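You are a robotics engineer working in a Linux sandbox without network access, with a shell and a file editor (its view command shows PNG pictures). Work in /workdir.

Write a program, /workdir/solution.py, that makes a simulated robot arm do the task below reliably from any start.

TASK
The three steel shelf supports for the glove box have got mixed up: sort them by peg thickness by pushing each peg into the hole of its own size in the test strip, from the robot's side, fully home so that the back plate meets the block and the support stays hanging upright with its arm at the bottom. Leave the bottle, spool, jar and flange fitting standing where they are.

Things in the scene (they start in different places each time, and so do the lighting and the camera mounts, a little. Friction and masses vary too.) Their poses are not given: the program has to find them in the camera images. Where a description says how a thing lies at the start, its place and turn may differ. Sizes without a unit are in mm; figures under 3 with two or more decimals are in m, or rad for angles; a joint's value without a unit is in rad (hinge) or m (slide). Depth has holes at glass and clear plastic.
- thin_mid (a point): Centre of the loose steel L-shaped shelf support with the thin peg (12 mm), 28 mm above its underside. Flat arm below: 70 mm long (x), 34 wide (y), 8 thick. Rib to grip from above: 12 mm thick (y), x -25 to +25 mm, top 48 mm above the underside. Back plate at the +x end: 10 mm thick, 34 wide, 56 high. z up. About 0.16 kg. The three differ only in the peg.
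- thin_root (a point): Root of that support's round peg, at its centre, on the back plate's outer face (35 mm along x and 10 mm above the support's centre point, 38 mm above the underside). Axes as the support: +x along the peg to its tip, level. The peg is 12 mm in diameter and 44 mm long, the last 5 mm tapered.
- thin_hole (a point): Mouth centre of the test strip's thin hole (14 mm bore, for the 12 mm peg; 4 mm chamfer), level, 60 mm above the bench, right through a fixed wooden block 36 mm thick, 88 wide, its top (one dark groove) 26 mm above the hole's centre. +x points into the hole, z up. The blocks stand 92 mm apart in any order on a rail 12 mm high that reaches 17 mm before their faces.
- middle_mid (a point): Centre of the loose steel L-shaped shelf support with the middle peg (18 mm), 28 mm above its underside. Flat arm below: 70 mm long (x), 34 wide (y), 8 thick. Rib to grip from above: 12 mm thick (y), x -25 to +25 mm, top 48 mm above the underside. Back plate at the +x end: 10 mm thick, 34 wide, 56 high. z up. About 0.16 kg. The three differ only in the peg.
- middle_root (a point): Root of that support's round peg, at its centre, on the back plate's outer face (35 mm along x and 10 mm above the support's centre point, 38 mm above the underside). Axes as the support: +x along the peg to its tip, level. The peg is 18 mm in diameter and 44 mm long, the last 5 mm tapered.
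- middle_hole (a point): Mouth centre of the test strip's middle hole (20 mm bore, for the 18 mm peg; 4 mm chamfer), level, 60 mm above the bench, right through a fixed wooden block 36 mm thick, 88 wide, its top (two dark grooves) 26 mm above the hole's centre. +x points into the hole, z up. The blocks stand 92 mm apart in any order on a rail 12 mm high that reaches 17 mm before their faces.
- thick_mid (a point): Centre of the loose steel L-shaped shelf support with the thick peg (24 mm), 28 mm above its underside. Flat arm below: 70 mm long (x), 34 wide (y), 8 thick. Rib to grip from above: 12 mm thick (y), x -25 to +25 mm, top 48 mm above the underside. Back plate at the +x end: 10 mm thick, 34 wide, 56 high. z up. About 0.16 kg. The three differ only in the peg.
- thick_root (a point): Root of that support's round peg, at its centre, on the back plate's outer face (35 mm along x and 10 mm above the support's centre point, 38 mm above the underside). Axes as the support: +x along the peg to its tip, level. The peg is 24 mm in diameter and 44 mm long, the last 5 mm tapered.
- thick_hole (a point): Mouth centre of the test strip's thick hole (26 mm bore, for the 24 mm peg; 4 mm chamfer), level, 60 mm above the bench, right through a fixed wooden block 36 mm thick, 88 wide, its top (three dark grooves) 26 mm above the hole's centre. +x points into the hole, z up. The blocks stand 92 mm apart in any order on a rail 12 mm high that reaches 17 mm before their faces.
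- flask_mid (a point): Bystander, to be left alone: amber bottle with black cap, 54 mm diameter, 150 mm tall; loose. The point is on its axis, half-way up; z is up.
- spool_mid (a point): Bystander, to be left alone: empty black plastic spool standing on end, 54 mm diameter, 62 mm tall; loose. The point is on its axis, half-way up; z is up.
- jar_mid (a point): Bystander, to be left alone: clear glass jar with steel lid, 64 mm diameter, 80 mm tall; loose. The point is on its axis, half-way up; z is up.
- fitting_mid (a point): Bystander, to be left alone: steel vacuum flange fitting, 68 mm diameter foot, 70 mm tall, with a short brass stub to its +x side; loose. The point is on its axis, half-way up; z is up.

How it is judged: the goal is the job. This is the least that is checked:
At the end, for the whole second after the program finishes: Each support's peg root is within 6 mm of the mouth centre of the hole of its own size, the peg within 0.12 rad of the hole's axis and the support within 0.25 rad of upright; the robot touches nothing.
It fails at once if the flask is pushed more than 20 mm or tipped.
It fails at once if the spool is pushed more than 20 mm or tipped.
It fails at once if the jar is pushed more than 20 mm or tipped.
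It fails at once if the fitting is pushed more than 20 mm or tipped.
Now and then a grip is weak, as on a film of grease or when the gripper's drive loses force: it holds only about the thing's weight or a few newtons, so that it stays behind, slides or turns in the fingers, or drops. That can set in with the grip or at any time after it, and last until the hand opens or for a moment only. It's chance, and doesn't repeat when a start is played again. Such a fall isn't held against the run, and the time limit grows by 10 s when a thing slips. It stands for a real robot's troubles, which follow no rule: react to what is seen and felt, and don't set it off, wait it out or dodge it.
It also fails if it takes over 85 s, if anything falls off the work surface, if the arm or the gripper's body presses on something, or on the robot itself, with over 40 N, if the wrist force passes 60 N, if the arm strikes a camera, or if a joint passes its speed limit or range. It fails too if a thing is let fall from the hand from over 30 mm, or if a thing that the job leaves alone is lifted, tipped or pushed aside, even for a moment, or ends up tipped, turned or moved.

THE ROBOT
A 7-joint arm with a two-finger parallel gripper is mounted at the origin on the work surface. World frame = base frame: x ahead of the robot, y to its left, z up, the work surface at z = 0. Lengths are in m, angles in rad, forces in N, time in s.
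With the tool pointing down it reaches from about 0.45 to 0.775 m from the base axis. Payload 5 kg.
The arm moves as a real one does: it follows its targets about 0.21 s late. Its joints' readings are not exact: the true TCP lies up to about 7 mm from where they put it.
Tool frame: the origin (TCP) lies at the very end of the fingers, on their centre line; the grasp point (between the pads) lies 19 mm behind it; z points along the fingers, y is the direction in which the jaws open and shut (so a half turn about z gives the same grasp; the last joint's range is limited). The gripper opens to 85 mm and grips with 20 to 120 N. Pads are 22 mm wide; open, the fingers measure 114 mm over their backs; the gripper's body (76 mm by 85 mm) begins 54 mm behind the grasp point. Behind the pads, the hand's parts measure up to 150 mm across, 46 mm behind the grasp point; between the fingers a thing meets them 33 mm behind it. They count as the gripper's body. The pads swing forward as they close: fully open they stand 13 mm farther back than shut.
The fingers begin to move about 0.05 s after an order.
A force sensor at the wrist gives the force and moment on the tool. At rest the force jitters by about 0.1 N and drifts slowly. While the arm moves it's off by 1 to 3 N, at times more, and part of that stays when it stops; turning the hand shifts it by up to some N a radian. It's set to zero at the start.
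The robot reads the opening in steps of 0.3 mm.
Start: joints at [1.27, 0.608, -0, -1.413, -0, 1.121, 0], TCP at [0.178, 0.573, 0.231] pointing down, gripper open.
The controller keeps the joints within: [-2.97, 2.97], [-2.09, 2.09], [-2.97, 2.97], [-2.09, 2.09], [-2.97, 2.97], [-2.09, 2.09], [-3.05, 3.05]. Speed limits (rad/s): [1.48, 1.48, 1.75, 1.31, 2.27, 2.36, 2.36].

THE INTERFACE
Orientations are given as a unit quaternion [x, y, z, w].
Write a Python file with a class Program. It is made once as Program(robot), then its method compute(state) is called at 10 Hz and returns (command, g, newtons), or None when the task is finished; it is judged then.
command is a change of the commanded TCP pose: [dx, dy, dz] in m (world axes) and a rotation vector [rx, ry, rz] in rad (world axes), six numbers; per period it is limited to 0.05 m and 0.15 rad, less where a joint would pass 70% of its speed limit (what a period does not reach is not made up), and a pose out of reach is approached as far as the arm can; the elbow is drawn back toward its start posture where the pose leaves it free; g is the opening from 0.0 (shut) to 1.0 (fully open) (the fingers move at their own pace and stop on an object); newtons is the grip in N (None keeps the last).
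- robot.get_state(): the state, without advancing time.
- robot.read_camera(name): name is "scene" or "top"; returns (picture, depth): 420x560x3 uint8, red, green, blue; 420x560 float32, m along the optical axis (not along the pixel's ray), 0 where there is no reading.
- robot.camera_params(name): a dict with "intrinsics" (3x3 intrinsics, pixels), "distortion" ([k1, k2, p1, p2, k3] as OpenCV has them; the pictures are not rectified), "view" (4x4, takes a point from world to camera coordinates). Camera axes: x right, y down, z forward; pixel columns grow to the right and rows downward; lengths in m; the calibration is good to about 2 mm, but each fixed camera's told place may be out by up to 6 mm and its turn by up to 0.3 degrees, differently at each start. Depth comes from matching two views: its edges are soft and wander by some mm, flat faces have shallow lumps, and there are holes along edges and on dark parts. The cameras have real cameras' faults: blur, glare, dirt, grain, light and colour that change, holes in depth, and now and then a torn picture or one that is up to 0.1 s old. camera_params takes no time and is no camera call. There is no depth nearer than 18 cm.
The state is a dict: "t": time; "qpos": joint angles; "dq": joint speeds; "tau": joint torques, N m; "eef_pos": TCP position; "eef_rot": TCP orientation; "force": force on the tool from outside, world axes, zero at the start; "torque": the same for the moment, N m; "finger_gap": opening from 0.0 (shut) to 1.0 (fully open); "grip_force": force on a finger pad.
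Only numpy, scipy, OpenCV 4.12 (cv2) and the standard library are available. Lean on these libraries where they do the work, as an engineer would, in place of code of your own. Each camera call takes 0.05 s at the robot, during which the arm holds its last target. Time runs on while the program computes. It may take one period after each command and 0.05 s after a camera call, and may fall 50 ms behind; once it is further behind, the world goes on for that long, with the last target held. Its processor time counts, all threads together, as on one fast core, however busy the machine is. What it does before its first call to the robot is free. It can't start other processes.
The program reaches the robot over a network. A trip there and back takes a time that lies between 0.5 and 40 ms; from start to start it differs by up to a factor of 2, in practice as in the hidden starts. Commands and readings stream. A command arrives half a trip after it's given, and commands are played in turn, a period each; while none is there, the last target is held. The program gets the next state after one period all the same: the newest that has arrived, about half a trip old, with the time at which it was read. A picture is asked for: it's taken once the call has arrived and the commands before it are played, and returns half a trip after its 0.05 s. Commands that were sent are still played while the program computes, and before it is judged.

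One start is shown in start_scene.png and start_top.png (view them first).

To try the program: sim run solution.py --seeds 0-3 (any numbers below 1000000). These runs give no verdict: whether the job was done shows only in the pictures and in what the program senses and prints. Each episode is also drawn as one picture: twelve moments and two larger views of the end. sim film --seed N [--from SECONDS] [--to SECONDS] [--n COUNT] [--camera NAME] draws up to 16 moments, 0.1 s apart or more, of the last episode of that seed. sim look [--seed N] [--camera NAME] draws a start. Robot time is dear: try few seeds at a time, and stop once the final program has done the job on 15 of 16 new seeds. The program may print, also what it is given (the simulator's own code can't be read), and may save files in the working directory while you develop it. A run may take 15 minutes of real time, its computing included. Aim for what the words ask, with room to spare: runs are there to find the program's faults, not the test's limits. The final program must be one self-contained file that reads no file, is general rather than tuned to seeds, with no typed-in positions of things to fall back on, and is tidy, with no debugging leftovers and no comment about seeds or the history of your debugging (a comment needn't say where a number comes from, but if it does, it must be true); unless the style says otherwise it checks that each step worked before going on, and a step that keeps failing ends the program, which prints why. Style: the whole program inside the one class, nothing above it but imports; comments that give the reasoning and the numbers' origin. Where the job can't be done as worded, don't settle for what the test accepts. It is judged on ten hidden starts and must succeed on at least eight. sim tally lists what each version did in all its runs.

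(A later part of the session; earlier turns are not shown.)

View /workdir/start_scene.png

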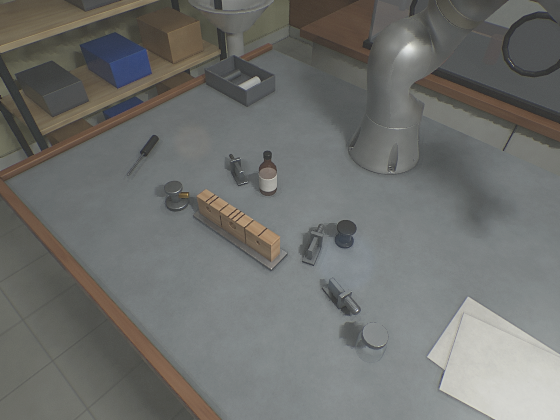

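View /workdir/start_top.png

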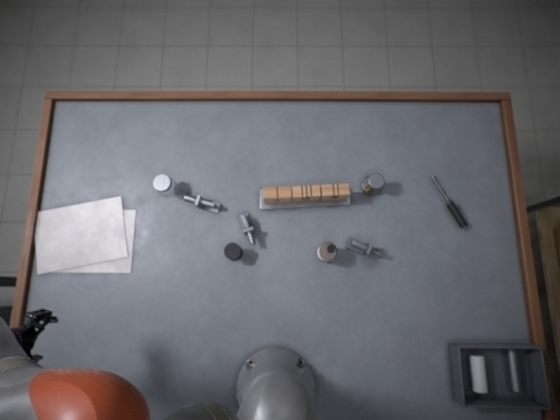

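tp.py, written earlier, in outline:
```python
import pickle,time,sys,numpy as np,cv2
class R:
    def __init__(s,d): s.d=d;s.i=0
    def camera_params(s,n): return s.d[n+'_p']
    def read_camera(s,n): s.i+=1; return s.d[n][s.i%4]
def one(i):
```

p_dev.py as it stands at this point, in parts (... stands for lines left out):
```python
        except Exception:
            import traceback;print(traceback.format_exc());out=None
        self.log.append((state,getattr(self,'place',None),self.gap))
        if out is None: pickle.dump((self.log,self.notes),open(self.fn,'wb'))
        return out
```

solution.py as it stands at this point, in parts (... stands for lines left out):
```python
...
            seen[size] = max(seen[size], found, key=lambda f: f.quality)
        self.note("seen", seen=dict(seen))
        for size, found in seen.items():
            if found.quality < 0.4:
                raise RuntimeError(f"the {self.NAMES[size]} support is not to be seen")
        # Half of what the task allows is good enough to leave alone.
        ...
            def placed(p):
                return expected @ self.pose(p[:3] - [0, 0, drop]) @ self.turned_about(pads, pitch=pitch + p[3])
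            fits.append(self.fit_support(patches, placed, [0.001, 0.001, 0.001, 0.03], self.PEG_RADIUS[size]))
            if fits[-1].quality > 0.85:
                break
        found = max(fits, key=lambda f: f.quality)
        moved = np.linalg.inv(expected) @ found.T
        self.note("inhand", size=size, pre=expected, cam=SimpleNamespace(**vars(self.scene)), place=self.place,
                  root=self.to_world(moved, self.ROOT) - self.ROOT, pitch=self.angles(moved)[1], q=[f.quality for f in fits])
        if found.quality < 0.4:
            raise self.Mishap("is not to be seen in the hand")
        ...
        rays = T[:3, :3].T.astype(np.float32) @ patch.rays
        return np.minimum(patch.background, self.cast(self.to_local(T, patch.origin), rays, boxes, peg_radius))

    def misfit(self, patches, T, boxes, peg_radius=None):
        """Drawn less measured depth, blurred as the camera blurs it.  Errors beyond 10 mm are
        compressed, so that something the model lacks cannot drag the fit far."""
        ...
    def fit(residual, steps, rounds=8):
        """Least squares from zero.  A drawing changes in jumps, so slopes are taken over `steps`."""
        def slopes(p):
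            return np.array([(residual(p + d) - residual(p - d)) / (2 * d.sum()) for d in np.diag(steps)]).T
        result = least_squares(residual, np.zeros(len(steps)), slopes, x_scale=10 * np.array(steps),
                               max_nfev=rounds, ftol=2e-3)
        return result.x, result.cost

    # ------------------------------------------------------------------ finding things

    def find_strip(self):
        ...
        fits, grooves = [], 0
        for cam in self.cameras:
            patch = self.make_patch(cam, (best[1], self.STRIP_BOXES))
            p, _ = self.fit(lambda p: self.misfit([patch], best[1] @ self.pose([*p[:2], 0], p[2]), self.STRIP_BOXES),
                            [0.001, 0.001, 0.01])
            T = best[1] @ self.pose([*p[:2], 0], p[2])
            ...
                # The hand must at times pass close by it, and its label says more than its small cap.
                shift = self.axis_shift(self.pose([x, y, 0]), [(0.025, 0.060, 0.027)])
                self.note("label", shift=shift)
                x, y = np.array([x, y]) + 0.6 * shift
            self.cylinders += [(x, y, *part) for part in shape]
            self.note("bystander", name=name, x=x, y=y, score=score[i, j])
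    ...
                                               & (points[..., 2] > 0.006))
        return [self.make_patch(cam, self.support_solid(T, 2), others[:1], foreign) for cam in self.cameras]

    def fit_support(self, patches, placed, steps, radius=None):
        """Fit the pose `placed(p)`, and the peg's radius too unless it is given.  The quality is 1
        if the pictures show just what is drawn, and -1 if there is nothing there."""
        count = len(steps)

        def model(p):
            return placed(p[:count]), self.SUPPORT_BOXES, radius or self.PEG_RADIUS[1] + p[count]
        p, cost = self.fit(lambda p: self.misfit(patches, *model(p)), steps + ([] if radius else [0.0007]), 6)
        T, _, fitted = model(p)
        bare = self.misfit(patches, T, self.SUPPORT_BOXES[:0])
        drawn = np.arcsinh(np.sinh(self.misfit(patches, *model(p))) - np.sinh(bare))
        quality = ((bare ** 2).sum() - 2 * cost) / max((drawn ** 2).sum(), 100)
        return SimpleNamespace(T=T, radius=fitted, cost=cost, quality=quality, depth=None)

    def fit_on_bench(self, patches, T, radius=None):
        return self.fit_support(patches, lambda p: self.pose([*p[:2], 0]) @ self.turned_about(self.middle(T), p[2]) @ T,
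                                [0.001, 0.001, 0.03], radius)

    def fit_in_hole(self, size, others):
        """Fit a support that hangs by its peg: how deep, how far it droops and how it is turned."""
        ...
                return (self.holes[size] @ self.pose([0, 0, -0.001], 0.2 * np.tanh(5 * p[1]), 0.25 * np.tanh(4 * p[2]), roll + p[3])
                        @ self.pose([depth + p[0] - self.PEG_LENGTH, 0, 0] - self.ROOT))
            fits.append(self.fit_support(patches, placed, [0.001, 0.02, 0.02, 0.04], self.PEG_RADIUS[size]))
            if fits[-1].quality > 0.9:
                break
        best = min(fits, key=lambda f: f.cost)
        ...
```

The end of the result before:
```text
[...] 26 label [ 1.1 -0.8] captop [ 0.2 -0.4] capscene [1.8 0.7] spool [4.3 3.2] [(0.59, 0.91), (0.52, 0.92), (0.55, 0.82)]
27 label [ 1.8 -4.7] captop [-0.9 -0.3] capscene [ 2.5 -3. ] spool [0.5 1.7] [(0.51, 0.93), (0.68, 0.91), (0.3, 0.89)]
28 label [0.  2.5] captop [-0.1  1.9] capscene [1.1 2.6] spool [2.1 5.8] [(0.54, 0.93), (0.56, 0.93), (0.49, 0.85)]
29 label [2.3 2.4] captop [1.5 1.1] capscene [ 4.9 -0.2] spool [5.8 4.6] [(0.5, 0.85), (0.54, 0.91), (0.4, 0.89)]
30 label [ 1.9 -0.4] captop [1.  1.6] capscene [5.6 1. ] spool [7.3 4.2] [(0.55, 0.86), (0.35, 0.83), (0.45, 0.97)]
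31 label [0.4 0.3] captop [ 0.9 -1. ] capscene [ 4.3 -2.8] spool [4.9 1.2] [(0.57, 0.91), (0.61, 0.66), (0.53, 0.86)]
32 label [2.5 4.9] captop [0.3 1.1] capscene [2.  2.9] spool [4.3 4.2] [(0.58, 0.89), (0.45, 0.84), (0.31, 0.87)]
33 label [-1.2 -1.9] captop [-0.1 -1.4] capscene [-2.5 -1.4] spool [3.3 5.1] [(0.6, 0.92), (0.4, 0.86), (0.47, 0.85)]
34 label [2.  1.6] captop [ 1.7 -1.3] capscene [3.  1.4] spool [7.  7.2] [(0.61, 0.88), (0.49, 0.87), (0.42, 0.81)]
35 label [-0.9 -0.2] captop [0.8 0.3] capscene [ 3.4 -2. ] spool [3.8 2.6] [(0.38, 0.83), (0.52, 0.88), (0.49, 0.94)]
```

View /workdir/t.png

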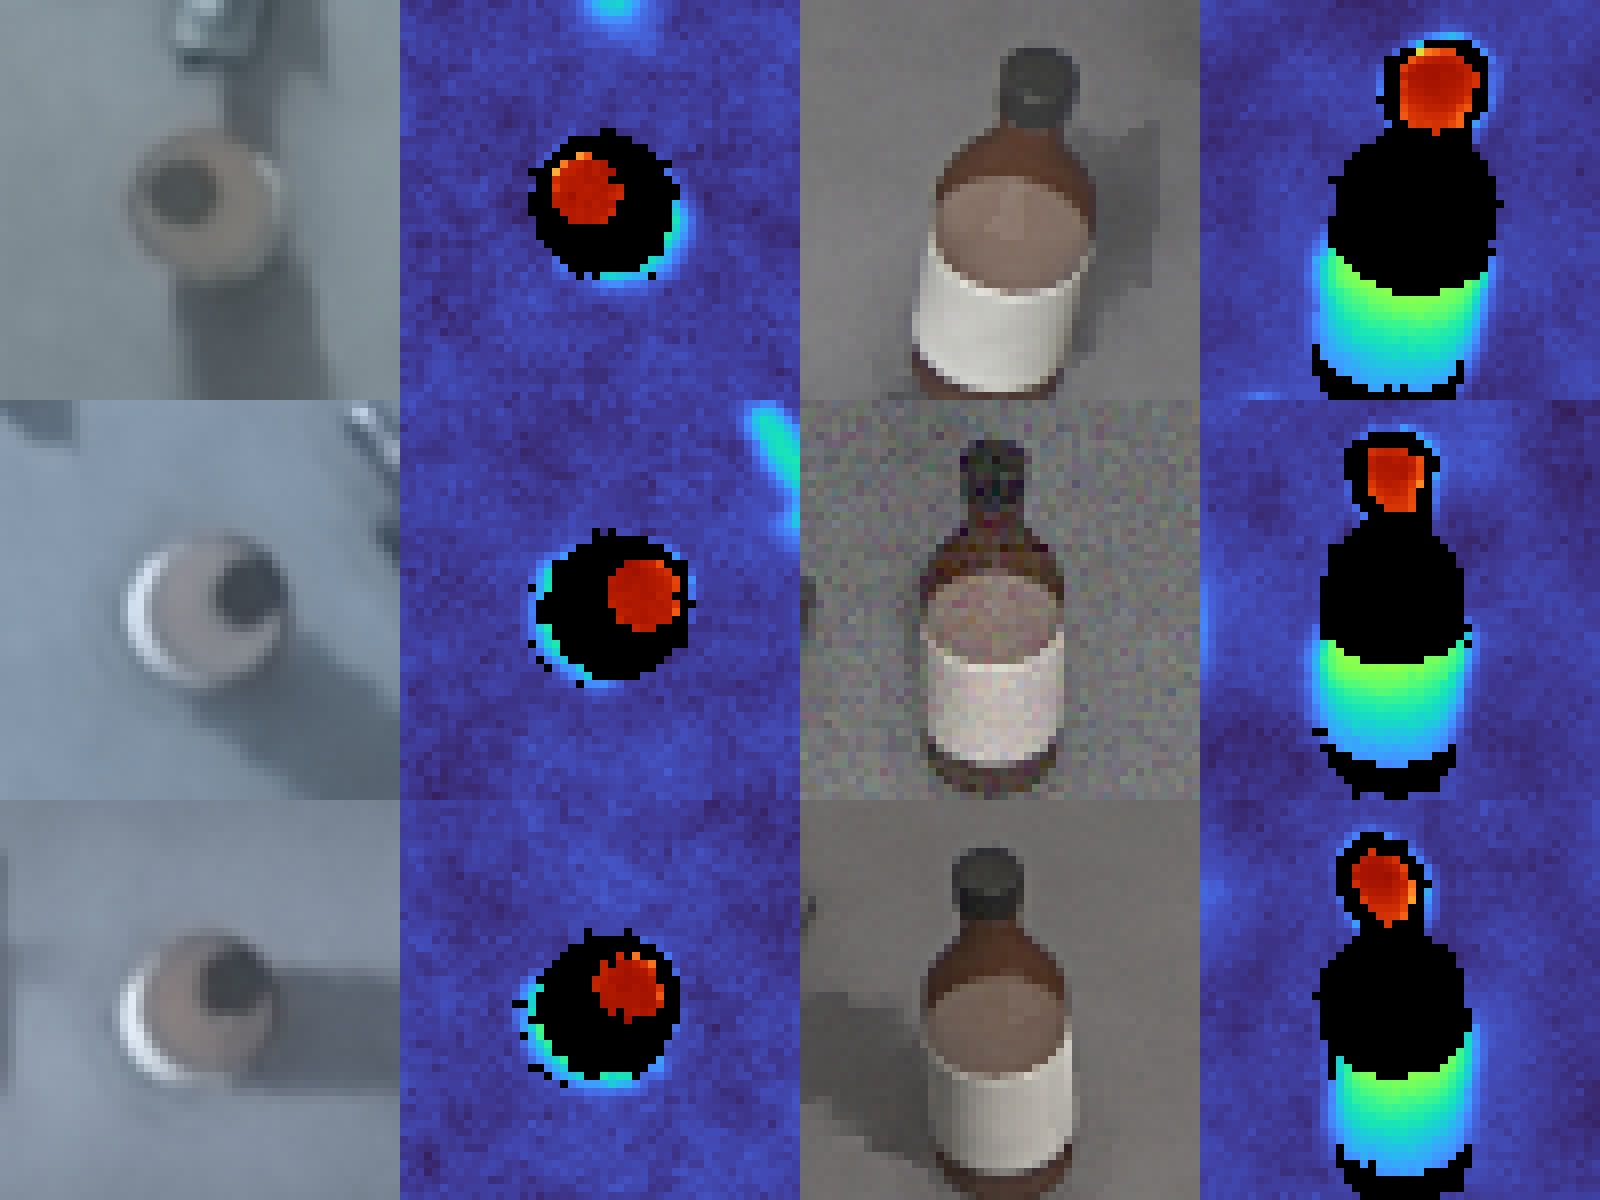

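```bash
cd /workdir; cat > tr.py <<'E'
from tp import *
rows=[]
for i in (31,14,18,10):
    N.clear();d=pickle.load(open(f'data/c{i}.pkl','rb'))
    p=Program(R(d));p.cameras=p.top,p.scene=[p.make_camera(n) for n in('top','scene')]
    for c in p.cameras:p.capture(c,4);p.level(c)
    p.find_strip();p.find_bystanders();p.loose=f=p.find_supports([0,1,2],['upright'],[])
    s=min(f,key=lambda s:f[s].quality);row=[]
    print(i,s,f[s].quality,[[(round(x.cost),round(x.quality,2)) for x in v['fits']] for k,v in N if k=='fits'])
    for pa in p.patches_around(f[s].T,p.obstacles(s)):
        for boxes,r in((p.SUPPORT_BOXES[:0],None),(p.SUPPORT_BOXES,f[s].radius)):
            im=np.zeros(pa.use.shape);im[pa.use]=np.sinh(p.misfit([pa],f[s].T,boxes,r))
            h=cv2.applyColorMap(np.clip(im*35+128,0,255).astype(np.uint8),cv2.COLORMAP_TURBO);h[~pa.use]=0
            row.append(cv2.resize(h,(350,350),interpolation=0))
    rows.append(np.hstack(row))
cv2.imwrite('t.png',np.vstack(rows))
E
OPENBLAS_NUM_THREADS=1 python3 tr.py
```

View /workdir/t.png

```text
31 1 0.6608996539792388 [[(175, np.float64(0.91)), (437, np.float64(0.57))], [(312, np.float64(0.66)), (395, np.float64(0.61))], [(189, np.float64(0.86)), (484, np.float64(0.53))]]
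14 0 0.7452667814113597 [[(258, np.float64(0.88)), (541, np.float64(0.59))], [(240, np.float64(0.79)), (389, np.float64(0.59))], [(249, np.float64(0.75)), (424, np.float64(0.47))]]
18 2 0.7663817663817664 [[(283, np.float64(0.77)), (464, np.float64(0.47))], [(228, np.float64(0.83)), (423, np.float64(0.6))], [(154, np.float64(0.91)), (387, np.float64(0.58))]]
10 0 0.7807757166947723 [[(337, np.float64(0.78)), (594, np.float64(0.55))], [(128, np.float64(0.97)), (454, np.float64(0.58))], [(260, np.float64(0.78)), (522, np.float64(0.46))]]
```

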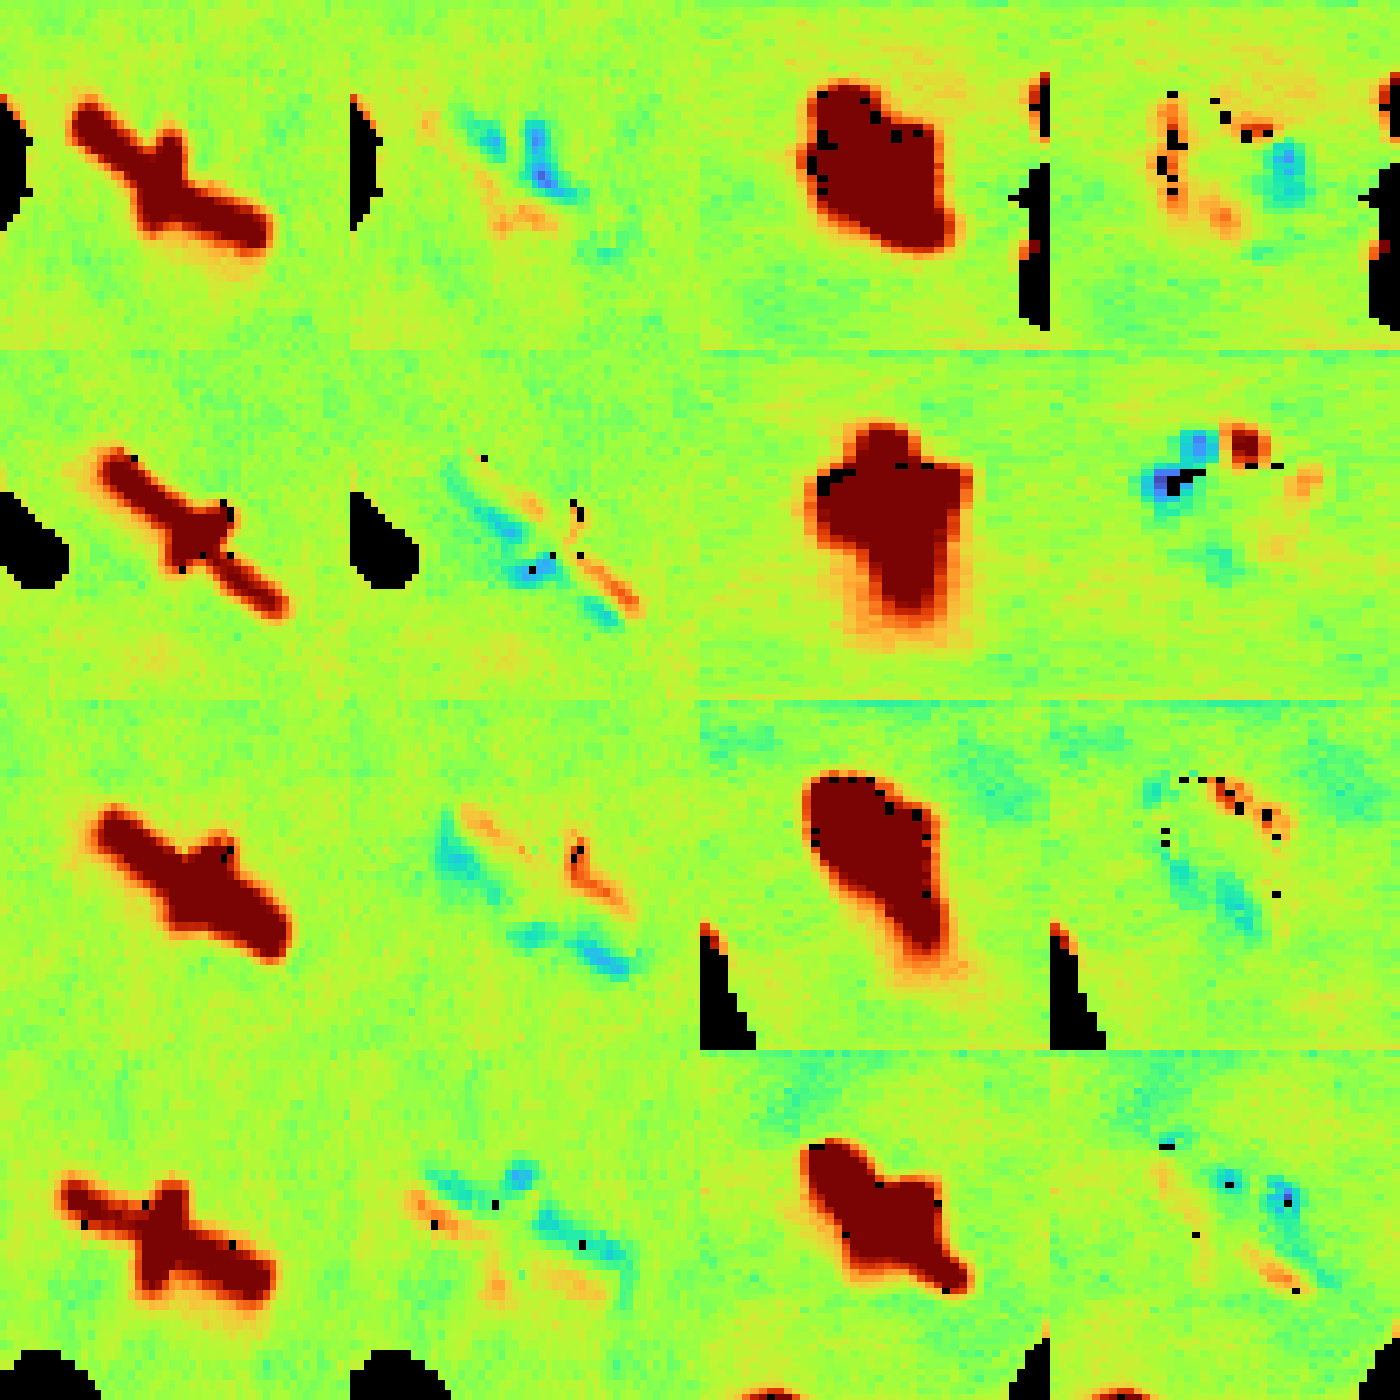

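```bash
cd /workdir; python3 - <<'E'
s=open('src.py').read()
a=s.index('    def fit_support');b=s.index('    def fit_on_bench')
s=s[:a]+'''    def fit_support(self, patches, placed, steps, radius=None):
        """Fit the pose `placed(p)`, and the peg's radius too unless it is given.  Two views may
        disagree by a few mm, so that is fitted as well, and shared between them.  The quality is 1
        less the pixels that are over 10 mm off, as a share of those that the support covers."""
        def errors(p, boxes=self.SUPPORT_BOXES):
            T, apart = placed(p[:len(steps)]), np.zeros((4, 4))
            if len(patches) > 1:
                apart[:2, 3] = 0.004 * np.tanh(p[-2:] / 0.004)
            peg = (radius or self.PEG_RADIUS[1] + p[len(steps)]) if len(boxes) else None
            return np.concatenate([self.misfit(patch, T + sign * apart, boxes, peg) for patch, sign in zip(patches, (1, -1))])

        p, cost = self.fit(errors, steps + [0.0007] * (radius is None) + [0.001] * 2 * (len(patches) > 1))
        left, bare = np.sinh(errors(p)), np.sinh(errors(p, self.SUPPORT_BOXES[:0]))
        quality = 1 - np.sum(np.abs(left) > 1) / max(np.sum(np.abs(left - bare) > 1), 50)
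        return SimpleNamespace(T=placed(p[:len(steps)]), radius=radius or self.PEG_RADIUS[1] + p[len(steps)],
                               cost=cost, quality=quality, depth=None)

'''+s[b:]
a=s.index('    def misfit');b=s.index('    # ------------------------------------------------------------------ finding')
s=s[:a]+'''    def misfit(self, patch, T, boxes, peg_radius=None):
        """Drawn less measured depth, in units of 10 mm, blurred as the camera blurs it.  Larger
        errors are compressed, so that something the model lacks cannot drag the fit far."""
        rows, columns = patch.use.shape
        fine = self.draw(patch, T, boxes, peg_radius).reshape(2 * rows, 2 * columns)
        drawn = cv2.GaussianBlur(cv2.resize(fine, (columns, rows), interpolation=cv2.INTER_AREA), (0, 0), self.DEPTH_BLUR)
        return np.arcsinh((drawn[patch.use] - patch.depth).astype(float) / 0.01)

    @staticmethod
    def fit(residual, steps):
        """Least squares from zero.  A drawing changes in jumps, so slopes are taken over `steps`."""
        def slopes(p):
            return np.array([(residual(p + d / 2) - residual(p - d / 2)) / d.sum() for d in 2 * np.diag(steps)]).T
        result = least_squares(residual, np.zeros(len(steps)), slopes, x_scale=10 * np.array(steps), max_nfev=7, ftol=0.01)
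        return result.x, result.cost

'''+s[b:]
s=s.replace("(residual(p + d / 2) - residual(p - d / 2)) / d.sum() for d in 2 * np.diag(steps)","(residual(p + d) - residual(p - d)) / (2 * d.sum()) for d in np.diag(steps)")
s=s.replace("self.misfit([patch], best","self.misfit(patch, best").replace("0.6 * shift","0.7 * shift")
s=s.replace("fits[-1].quality > 0.85","fits[-1].quality > 0.8").replace("fits[-1].quality > 0.9","fits[-1].quality > 0.8").replace("found.quality < 0.4","found.quality < 0.3")
open('src.py','w').write(s)
E
OPENBLAS_NUM_THREADS=1 python3 tp.py | grep -v 'room 10.0 G\[  5. -10.\] pitch -0.0 gap 36 slant 0.00/18' | cut -c1-110
cat >> p_dev.py <<'E'
    def note(self,k,**v):
        self.notes.append((len(self.log),k,v));t='%.1f'%self.state['t']
        if k=='phase':
            p=v['p']
            if p=='hang': q=v['plan'];print(t,'HANG',v['size'],'room %.1f'%(q.room*1e3),'G',q.G[[0,2],3]*1e3,'pitch %.1f slant %.2f/%.0f'%(np.arcsin(-q.G[0,2]),q.slant,q.standoff*1e3))
            elif p=='stopped': print(t,'  stop %.1f'%(v['reached']*1e3),(v['shift']*1e3).round(1),v['force'].round(0))
            elif p not in('insert','closed'): print(t,' ',v)
        elif k=='hand': print(t,'  hand',(v['shift']*1e3).round(1))
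        elif k=='inhand': print(t,'  inhand',(v['root']*1e3).round(1),'pitch %.3f'%v['pitch'],np.round(v['q'],2))
        elif k=='seen':
            for s,f in v['seen'].items(): print(t,'  seen',s,'q%.2f'%f.quality,f.depth and round(f.depth*1e3,1),(f.T[:3,3]*1e3).round(0),self.angles(np.linalg.inv(self.strip)@f.T).round(2))
            self.notes.append((len(self.log),'cams',dict(cams=[SimpleNamespace(**vars(c)) for c in self.cameras],strip=self.strip,holes=self.holes,cylinders=self.cylinders)))
E
sed -i 's/pickle.dump((self.log,self.notes)/pickle.dump((self.log,self.notes)/' p_dev.py
cat src.py p_dev.py > dev.py; time sim run dev.py --seeds 0,5,11,35
```

```text
0 lab[2. 0.] q[(0.67, 0.95), (0.6, 0.94), (0.34, 0.94)]
1 lab[1.8 5.6] q[(0.54, 0.91), (0.62, 0.88), (0.61, 0.95)]
2 lab[1.6 2.9] q[(0.52, 0.92), (0.67, 0.9), (0.45, 0.93)]
   1 room 10.0 G[ 5. -4.] pitch -0.0 gap 36 slant 0.00/18  n 29 26 h 0 cpu 0.0 0.0
3 lab[0.9 3.8] q[(0.59, 0.95), (0.4, 0.93), (0.55, 0.98)]
   2 room 10.0 G[ -2. -10.] pitch -0.0 gap 36 slant -0.17/12  n 20 9 h -0 cpu 0.0 0.0
4 lab[ 3.8 -0.5] q[(0.46, 0.92), (0.53, 0.93), (0.41, 0.87)]
5 lab[ 1.4 -9. ] q[(0.56, 0.89), (0.5, 0.87), (0.51, 0.88)]
   1 room 7.7 G[  5. -10.] pitch -0.0 gap 36 slant 0.33/12  n 27 17 h 0 cpu 0.0 0.0
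6 lab[ 2.1 -1.8] q[(0.55, 0.97), (0.58, 0.94), (0.65, 0.92)]
7 lab[-0.2  0.3] q[(0.63, 0.95), (0.63, 0.98), (0.35, 0.94)]
8 lab[3.5 4.2] q[(0.58, 0.91), (0.59, 0.93), (0.38, 0.93)]
9 lab[ 2.5 -0.3] q[(0.55, 0.96), (0.52, 0.9), (0.62, 0.87)]
   0 room 10.0 G[ -2. -10.] pitch -0.0 gap 36 slant 0.00/18  n 33 14 h -0 cpu 0.0 0.0
   1 room 10.0 G[-16. -10.] pitch -0.0 gap 36 slant 0.00/18  n 41 41 h 56 cpu 0.0 0.2
10 lab[-3.7  0.3] q[(0.66, 0.97), (0.59, 0.98), (0.52, 0.95)]
11 lab[3.9 0.7] q[(0.49, 0.89), (0.49, 0.95), (0.53, 0.93)]
   2 room 9.7 G[  5. -10.] pitch -0.0 gap 36 slant 0.17/12  n 36 16 h 0 cpu 0.1 0.0
   0 room 10.0 G[  5. -10.] pitch -0.0 gap 36 slant -0.48/12  n 35 30 h 86 cpu 0.0 0.2
12 lab[3. 0.] q[(0.6, 0.95), (0.57, 0.94), (0.52, 0.93)]
13 lab[ 0.7 -2.7] q[(0.61, 0.94), (0.63, 0.93), (0.54, 0.98)]
14 lab[4.2 4.4] q[(0.63, 0.93), (0.65, 0.92), (0.56, 0.91)]
15 lab[ 2.3 -0.2] q[(0.61, 0.93), (0.61, 0.92), (0.56, 0.98)]
16 lab[ 4.2 -2.3] q[(0.53, 0.92), (0.47, 0.9), (0.41, 0.99)]
   2 room 10.0 G[  5. -10.] pitch -0.0 gap 36 slant -0.17/12  n 31 29 h 0 cpu 0.1 0.0
17 lab[-3.1 -0.6] q[(0.61, 0.95), (0.57, 0.95), (0.58, 0.94)]
   2 room 9.5 G[-4.4 -9.8] pitch 0.2 gap 36 slant 0.00/18  n 37 37 h 56 cpu 0.0 0.2
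18 lab[-1.1  0.6] q[(0.62, 0.94), (0.65, 0.88), (0.59, 0.92)]
19 lab[ 3.2 -2.4] q[(0.56, 0.93), (0.63, 0.93), (0.38, 0.91)]
20 lab[ 3.3 -5.2] q[(0.49, 0.94), (0.56, 0.89), (0.4, 0.88)]
21 lab[-0.6  2.5] q[(0.63, 0.99), (0.55, 0.94), (0.37, 0.88)]
   0 room 9.1 G[ 5. -4.] pitch -0.0 gap 36 slant 0.17/12  n 28 26 h 86 cpu 0.1 0.4
22 lab[2.9 3.2] q[(0.54, 0.81), (0.6, 0.98), (0.51, 0.92)]
23 lab[3.9 2.7] q[(0.47, 0.96), (0.54, 0.91), (0.5, 0.95)]
24 lab[ 2.1 -1. ] q[(0.57, 0.96), (0.61, 0.89), (0.68, 0.95)]
   2 room 9.6 G[  5. -10.] pitch -0.0 gap 36 slant 0.00/18  n 39 37 h -0 cpu 0.0 0.0
25 lab[1.9 0.6] q[(0.52, 0.92), (0.72, 0.95), (0.45, 0.95)]
26 lab[ 1.1 -0.8] q[(0.6, 0.92), (0.54, 0.93), (0.56, 0.91)]
   2 room 10.0 G[  5. -10.] pitch -0.0 gap 36 slant 0.48/12  n 37 41 h 86 cpu 0.0 0.2
27 lab[ 1.8 -4.5] q[(0.52, 0.94), (0.69, 0.91), (0.34, 0.92)]
28 lab[0.  2.5] q[(0.55, 0.96), (0.57, 0.94), (0.48, 0.94)]
   2 room 10.0 G[  5. -10.] pitch -0.0 gap 36 slant 0.00/10  n 31 30 h 56 cpu 0.0 0.1
29 lab[2.3 2.4] q[(0.53, 0.94), (0.54, 0.93), (0.43, 0.97)]
   0 room 10.0 G[  5. -10.] pitch -0.0 gap 36 slant -0.17/12  n 38 21 h 86 cpu 0.3 0.4
   1 PARK [ 42.3  35.6   1.8 -99.4   0.    0. ] cpu 5.7
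   FAIL there is no room to bring the thick or middle support home without touching something else
30 lab[ 2.6 -0. ] q[(0.56, 0.94), (0.42, 0.88), (0.47, 0.98)]
31 lab[0.4 0.3] q[(0.55, 0.92), (0.66, 0.81), (0.53, 0.96)]
32 lab[2.5 4.9] q[(0.63, 0.92), (0.45, 0.86), (0.43, 0.95)]
33 lab[-1.2 -1.9] q[(0.6, 0.93), (0.46, 0.9), (0.51, 0.91)]
34 lab[2.  1.6] q[(0.62, 0.89), (0.5, 0.9), (0.46, 0.95)]
35 lab[-0.9 -0.1] q[(0.42, 0.86), (0.52, 0.9), (0.51, 0.95)]
   2 room 3.2 G[-6.7 -3.1] pitch 0.4 gap 26 slant 0.00/18  n 39 20 h 56 cpu 0.4 0.2
seed 0: ran (54.93 s, 3.51 s of it while the program computed)
  peaks (forces smoothed over 0.04 s; joint_speed as a share of its limit): {'wrist_N': 17.29, 'joint_speed': 0.5}
  printed:
    data/run_1799219545790_19303.pkl
    0.0 HANG 0 room 10.0 G [  5. -10.] pitch -0.0 slant 0.00/18
    5.6   hand [2.9 1.3]
    9.5   {'p': 'carried', 'h': np.float64(0.0)}
    9.5   inhand [-1.6 -0.4 -0.4] pitch 0.006 [ 0.55  0.55  0.55 -0.69 -0.86]
    16.6   stop 44.0 [0. 0. 0.] [-15.  -2.  10.]
    17.1 HANG 1 room 10.0 G [  5. -10.] pitch -0.0 slant 0.00/18
    20.1   hand [0.8 0.8]
    25.6   {'p': 'carried', 'h': np.float64(0.0)}
    25.6   inhand [-5.6 -1.1 -0.2] pitch -0.033 [ 0.6   0.58  0.61 -0.49 -0.94]
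    32.8   stop 44.0 [ 0.  -0.3  1.1] [-15.  -1.   6.]
    33.3 HANG 2 room 10.0 G [  5. -10.] pitch -0.0 slant 0.00/18
    35.6   hand [-3.1 -1.3]
    41.2   {'p': 'carried', 'h': np.float64(0.0)}
    41.2   inhand [-4.  -0.7 -2.4] pitch 0.030 [ 0.67  0.67  0.68  0.02 -0.1 ]
    48.1   stop 43.0 [ 0.  -0.7 -1.1] [-12.  -1.   3.]
    48.6   {'p': 'survey'}
    51.3   seen 0 q0.62 40.6 [635.  93.  46.] [-0.   -0.07 -0.01]
    51.3   seen 1 q0.89 41.3 [617.   2.  46.] [ 0.03 -0.08 -0.01]
    51.3   seen 2 q0.91 42.0 [655. 183.  46.] [ 0.01 -0.08  0.01]
    51.3   seen 0 q0.62 40.6 [635.  93.  46.] [-0.   -0.07 -0.01]
    51.3   seen 1 q0.89 41.3 [617.   2.  46.] [ 0.03 -0.08 -0.01]
    51.3   seen 2 q0.91 42.0 [655. 183.  46.] [ 0.01 -0.08  0.01]
    51.3 s: all three supports are home.
seed 5: ran (57.87 s, 3.45 s of it while the program computed)
  peaks (forces smoothed over 0.04 s; joint_speed as a share of its limit): {'wrist_N': 19.32, 'joint_speed': 0.54}
  printed:
    data/run_1799219545799_19304.pkl
    0.0 HANG 2 room 10.0 G [  5. -10.] pitch -0.0 slant 0.00/18
    6.3   hand [-0.   2.7]
    12.0   {'p': 'carried', 'h': np.float64(6.938893903907228e-18)}
    12.0   inhand [-5.3 -0.8 -2.7] pitch 0.050 [0.58 0.59 0.42 0.07 0.06]
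    19.6   stop 42.0 [ 0.   0.  -1.9] [-11.   0.   2.]
    20.1 HANG 0 room 10.0 G [  5. -10.] pitch -0.0 slant 0.00/18
    22.1   hand [ 3.  -1.8]
    26.7   {'p': 'carried', 'h': np.float64(0.08600000000000001)}
    26.7   inhand [0.9 0.5 1.5] pitch 0.010 [ 0.58  0.58  0.6  -0.09 -0.13]
    28.2   inhand [-1.6  1.4 -2.7] pitch 0.055 [ 0.63  0.62  0.61 -0.22 -0.19]
    35.5   stop 42.8 [ 0.   0.2 -2.1] [-15.   1.  12.]
    36.0 HANG 1 room 6.6 G [  5. -10.] pitch -0.0 slant 0.33/12
    38.4   hand [ 1.3 -1.5]
    42.8   {'p': 'carried', 'h': np.float64(0.0)}
    42.8   inhand [-4.6  5.2 -1.1] pitch -0.031 [ 0.64  0.64  0.64  0.   -0.19]
    51.0   stop 44.2 [0.  1.5 0.5] [-14.   0.   5.]
    51.5   {'p': 'survey'}
    54.3   seen 0 q0.41 42.7 [562. 128.  47.] [-0.01 -0.06 -0.05]
    54.3   seen 1 q0.84 41.4 [553.  36.  46.] [-0.01 -0.09 -0.05]
    54.3   seen 2 q0.88 42.3 [570. 219.  46.] [-0.02 -0.07 -0.05]
    54.3   seen 0 q0.41 42.7 [562. 128.  47.] [-0.01 -0.06 -0.05]
    54.3   seen 1 q0.84 41.4 [553.  36.  46.] [-0.01 -0.09 -0.05]
    54.3   seen 2 q0.88 42.3 [570. 219.  46.] [-0.02 -0.07 -0.05]
    54.3 s: all three supports are home.
seed 11: stopped at 91.31 s: the program stopped with an error, or used up its computing time (91.31 s, 6.38 s of it while the program computed)
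  peaks (forces smoothed over 0.04 s; joint_speed as a share of its limit): {'wrist_N': 14.17, 'joint_speed': 0.55}
  printed:
    Traceback (most recent call last):
      File "/workdir/dev.py", line 1060, in compute
        if out is None: pickle.dump((self.log,self.notes),open(self.fn,'wb'))
                        ~~~~~~~~~~~^^^^^^^^^^^^^^^^^^^^^^^^^^^^^^^^^^^^^^^^^^
    OSError: [Errno 27] File too large
    data/run_1799219545520_19306.pkl
    0.0 HANG 2 room 9.5 G [  5. -10.] pitch -0.0 slant 0.17/12
    5.4   hand [2.5 3.4]
    9.7   {'p': 'carried', 'h': np.float64(0.0)}
    9.7   inhand [-3.3 -1.8 -1.3] pitch -0.012 [ 0.6   0.61  0.6  -0.02 -0.34]
    17.0   stop 42.7 [ 0.  -0.6  0. ] [-13.   1.   3.]
    17.5 HANG 1 room 10.0 G [  5. -10.] pitch -0.0 slant 0.00/18
    20.2   hand [-3.6 -3.4]
    26.4   {'p': 'carried', 'h': np.float64(0.08600000000000001)}
    26.4   inhand [2.  5.5 3.4] pitch 0.017 [ 0.59  0.56  0.58 -0.14 -0.17]
    27.9   inhand [-2.7 -2.6 -4.8] pitch 0.022 [ 0.58  0.58  0.58 -0.43 -0.74]
    34.7   stop 42.8 [ 0.   0.  -1.1] [-10.   1.   2.]
    35.2 HANG 0 room 10.0 G [  5. -10.] pitch -0.0 slant -0.48/12
    38.3   hand [4.8 4.1]
    44.1   {'p': 'carried', 'h': np.float64(0.08600000000000001)}
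    44.1   inhand [-3.2 -4.6  0.7] pitch 0.020 [ 0.47  0.46  0.35 -0.09 -0.2 ]
    45.6   inhand [-3.3 -2.  -2.5] pitch -0.025 [ 0.74  0.75  0.69  0.04 -0.24]
    55.8   stop 44.3 [ 0.  -4.1 -0.6] [-13.  -0.   3.]
    56.3   {'p': 'survey'}
    58.8   seen 0 q0.89 40.5 [537. 182.  47.] [-0.02 -0.05 -0.01]
    58.8   seen 1 q0.87 42.1 [505.   1.  47.] [-0.03 -0.06 -0.  ]
    58.8   seen 2 q0.68 41.0 [521.  91.  46.] [-0.   -0.07 -0.01]
    58.8   seen 0 q0.89 40.5 [537. 182.  47.] [-0.02 -0.05 -0.01]
    58.8   seen 1 q0.87 42.1 [505.   1.  47.] [-0.03 -0.06 -0.  ]
    58.8   seen 2 q0.68 41.0 [521.  91.  46.] [-0.   -0.07 -0.01]
    58.8   {'p': 'reseat', 'size': 0}
    63.2   hand [-4.4 -0.2]
    67.3   stop 43.0 [0. 0. 0.] [-13.   1.   6.]
    67.8   {'p': 'survey'}
    70.2   seen 0 q0.93 40.4 [537. 182.  46.] [-0.01 -0.07 -0.02]
    70.2   seen 1 q0.89 41.5 [505.   1.  47.] [-0.02 -0.04 -0.01]
    70.2   seen 2 q0.68 41.2 [521.  91.  46.] [ 0.   -0.08 -0.02]
    70.2   seen 0 q0.93 40.4 [537. 182.  46.] [-0.01 -0.07 -0.02]
    70.2   seen 1 q0.89 41.5 [505.   1.  47.] [-0.02 -0.04 -0.01]
    70.2   seen 2 q0.68 41.2 [521.  91.  46.] [ 0.   -0.08 -0.02]
    70.2   {'p': 'reseat', 'size': 0}
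    74.1   hand [-0.2 -0.3]
    79.5 s: the thin support gave way in the hand while being pushed.
    79.9   {'p': 'survey'}
    82.4   seen 0 q0.88 39.9 [536. 182.  47.] [-0.   -0.06 -0.  ]
    82.4   seen 1 q0.88 42.1 [505.   1.  47.] [-0.01 -0.05  0.01]
    82.4   seen 2 q0.65 41.0 [521.  91.  46.] [ 0.   -0.08 -0.  ]
    82.4   seen 0 q0.88 39.9 [536. 182.  47.] [-0.   -0.06 -0.  ]
    82.4   seen 1 q0.88 42.1 [505.   1.  47.] [-0.01 -0.05  0.01]
    82.4   seen 2 q0.65 41.0 [521.  91.  46.] [ 0.   -0.08 -0.  ]
    82.4   {'p': 'reseat', 'size': 0}
    86.7   hand [-0.2  0.4]
    90.8   stop 42.4 [0. 0. 0.] [-13.   1.   6.]
    91.3 s: all three supports are home.
seed 35: stopped at 91.22 s: the program stopped with an error, or used up its computing time (91.22 s, 4.06 s of it while the program computed)
  peaks (forces smoothed over 0.04 s; joint_speed as a share of its limit): {'wrist_N': 22.12, 'joint_speed': 0.57}
  printed:
    Traceback (most recent call last):
      File "/workdir/dev.py", line 1060, in compute
        if out is None: pickle.dump((self.log,self.notes),open(self.fn,'wb'))
                        ~~~~~~~~~~~^^^^^^^^^^^^^^^^^^^^^^^^^^^^^^^^^^^^^^^^^^
    OSError: [Errno 27] File too large
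    data/run_1799219545498_19305.pkl
    0.0 HANG 1 room 10.0 G [  5. -10.] pitch -0.0 slant 0.00/18
    5.7   hand [0.9 0.7]
    11.7   {'p': 'carried', 'h': np.float64(-6.938893903907228e-18)}
    11.7   inhand [-4.1  0.9 -0.9] pitch 0.027 [ 0.62  0.62  0.62 -0.01 -0.32]
    19.0   stop 44.8 [0. 0. 0.] [-11.   0.   1.]
    19.5 HANG 0 room 10.0 G [  5. -10.] pitch -0.0 slant 0.00/18
    22.0   hand [-4.2 -2.7]
    29.3   {'p': 'carried', 'h': np.float64(0.08600000000000001)}
    29.3   inhand [5.4 4.2 3.3] pitch -0.017 [ 0.57  0.57  0.57 -0.12 -0.05]
    30.8   inhand [-2.9 -2.1 -3. ] pitch 0.075 [ 0.64  0.65  0.64 -0.31 -0.41]
    37.7   stop 42.9 [ 0.  -0.5  0.3] [-15.  -1.  11.]
    38.2 HANG 2 room 2.2 G [-6.673 -3.053] pitch 0.4 slant 0.00/18
    41.9   hand [5.1 0.4]
    46.5   {'p': 'carried', 'h': np.float64(0.055999999999999994)}
    46.5   inhand [1.  3.4 2.4] pitch -0.008 [ 0.44  0.44  0.45 -0.13 -0.28]
    47.9   inhand [-3.4  0.3 -1.7] pitch 0.027 [ 0.66  0.66  0.66  0.2  -0.01]
    54.9   stop 43.4 [0.  0.  0.9] [-13.   1.   7.]
    55.4   {'p': 'survey'}
    58.2   seen 0 q0.92 42.4 [ 605. -111.   48.] [-0.02 -0.03 -0.01]
    58.2   seen 1 q0.83 40.0 [587. -22.  46.] [ 0.01 -0.08  0.06]
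    58.2   seen 2 q0.91 41.8 [572.  69.  47.] [-0.01 -0.06 -0.03]
    58.2   seen 0 q0.92 42.4 [ 605. -111.   48.] [-0.02 -0.03 -0.01]
    58.2   seen 1 q0.83 40.0 [587. -22.  46.] [ 0.01 -0.08  0.06]
    58.2   seen 2 q0.91 41.8 [572.  69.  47.] [-0.01 -0.06 -0.03]
    58.2   {'p': 'reseat', 'size': 1}
    61.6   hand [-1.   1.7]
    66.0   stop 43.1 [0. 0. 0.] [-14.  -2.   4.]
    66.5   {'p': 'survey'}
    69.3   seen 0 q0.90 42.2 [ 605. -111.   48.] [-0.04 -0.04 -0.04]
    69.3   seen 1 q0.87 40.2 [587. -21.  45.] [ 0.   -0.1   0.04]
    69.3   seen 2 q0.61 42.8 [572.  70.  48.] [-0.02 -0.04 -0.02]
    69.3   seen 0 q0.90 42.2 [ 605. -111.   48.] [-0.04 -0.04 -0.04]
    69.3   seen 1 q0.87 40.2 [587. -21.  45.] [ 0.   -0.1   0.04]
    69.3   seen 2 q0.95 None [570.  69.  45.] [ 0.03 -0.03 -0.01]
    69.3   {'p': 'reseat', 'size': 1}
    74.2   hand [-0.6 -0.3]
    78.2   stop 42.0 [ 0.  -0.2 -0.2] [-17.  -2.  11.]
    78.7 HANG 2 room 10.0 G [  5. -10.] pitch -0.0 slant 0.00/18
    80.2   hand [-1.8  2.4]
    83.6   {'p': 'carried', 'h': np.float64(-6.938893903907228e-18)}
    83.6   inhand [ 0.7 -1.1  2.6] pitch -0.021 [ 0.57  0.57  0.58  0.   -0.03]
    90.7   stop 43.7 [0.  0.  0.9] [-15.   1.   6.]
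    91.2 s: all three supports are home.
seed 0 drawn, picture: /workdir/pics/film_42_0.png
seed 5 drawn, picture: /workdir/pics/film_42_5.png
seed 11 drawn, picture: /workdir/pics/film_42_11.png
seed 35 drawn, picture: /workdir/pics/film_42_35.png
4 run

real	3m15.260s
user	0m0.038s
sys	0m0.004s
```

View /workdir/pics/film_42_5.png

```bash
cd /workdir; rm data/run_1799219545520_19306.pkl data/run_1799219545498_19305.pkl; cat > ih2.py <<'E'
from tp import *
rows=[]
p=Program(None)
for fn in ('data/run_1799219545790_19303.pkl','data/run_1799219545799_19304.pkl'):
  log,notes=pickle.load(open(fn,'rb'))
  cs=[v for j,k,v in notes if k=='cams'][0];p.strip=cs['strip'];p.cylinders=cs['cylinders']
  for j,k,v in notes:
    if k=='inhand':
        p.scene=c=v['cam'];H=p.hand_pose(v['place']);pre=v['pre']
        sh=[np.r_[p.axis_shift(H,b),0]@pre[:3,:3] for b in ([(-0.163,-0.135,0.0365),(-0.225,-0.197,0.0515)],[(-0.163,-0.135,0.0365)],[(-0.225,-0.197,0.0515)])]
        print('z %.0f'%(v['place'][2]*1e3),'root',v['root']*1e3,'hand',*[x[:2]*1e3 for x in sh])
        T=pre@p.pose(v['root'])@p.turned_about(p.ROOT,pitch=v['pitch'])
        pa=p.make_patch(c,(pre,np.array([[[-0.035,-0.017,-0.06],[0.079,0.017,0.028]]])),[(p.strip,p.STRIP_BOXES)]);row=[]
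        for boxes,r in((p.SUPPORT_BOXES[:0],None),(p.SUPPORT_BOXES,p.PEG_RADIUS[v['size']])):
            im=np.zeros(pa.use.shape);im[pa.use]=np.sinh(p.misfit(pa,T,boxes,r))
            h=cv2.applyColorMap(np.clip(im*35+128 if r else im*12,0,255).astype(np.uint8),cv2.COLORMAP_TURBO);h[~pa.use]=0
            row.append(cv2.resize(h,(400,400),interpolation=0))
        rows.append(np.hstack(row))
cv2.imwrite('t.png',np.vstack([np.hstack(rows[k:k+2]) for k in (0,2,4)]))
E
python3 ih2.py
```

View /workdir/t.png

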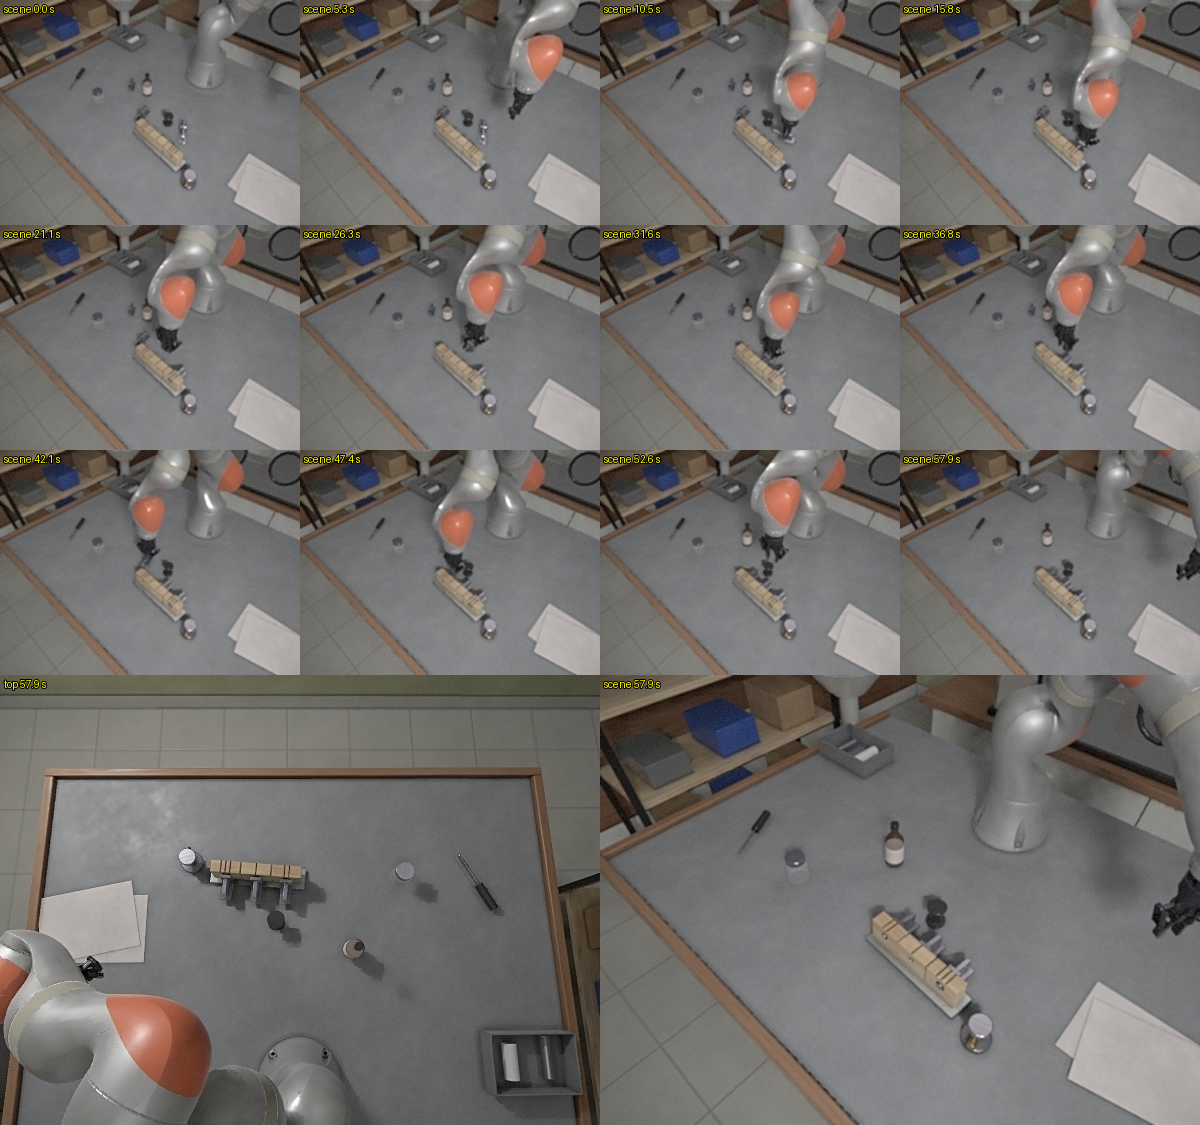

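```text
z 40 root [-1.6 -0.4 -0.4] hand [-0.2 -1. ] [0.1 0. ] [-0.9 -2.1]
z 40 root [-5.6 -1.1 -0.2] hand [-2.6 -0.2] [-2.7 -0.3] [-2.6 -0.1]
z 40 root [-4.  -0.7 -2.4] hand [0.3 0.8] [0.2 1. ] [0.6 0.3]
z 40 root [-5.3 -0.8 -2.7] hand [-1.2  0.4] [-1.   0.1] [-1.4  0.6]
z 126 root [0.9 0.5 1.5] hand [-2.6  1.2] [-1.9  1.3] [-3.8  1.1]
z 40 root [-1.6  1.4 -2.7] hand [-2.5  1.1] [-3.   1.1] [-1.7  1.1]
z 40 root [-4.6  5.2 -1.1] hand [-2.7  1. ] [-2.5  1. ] [-2.9  1.1]
```

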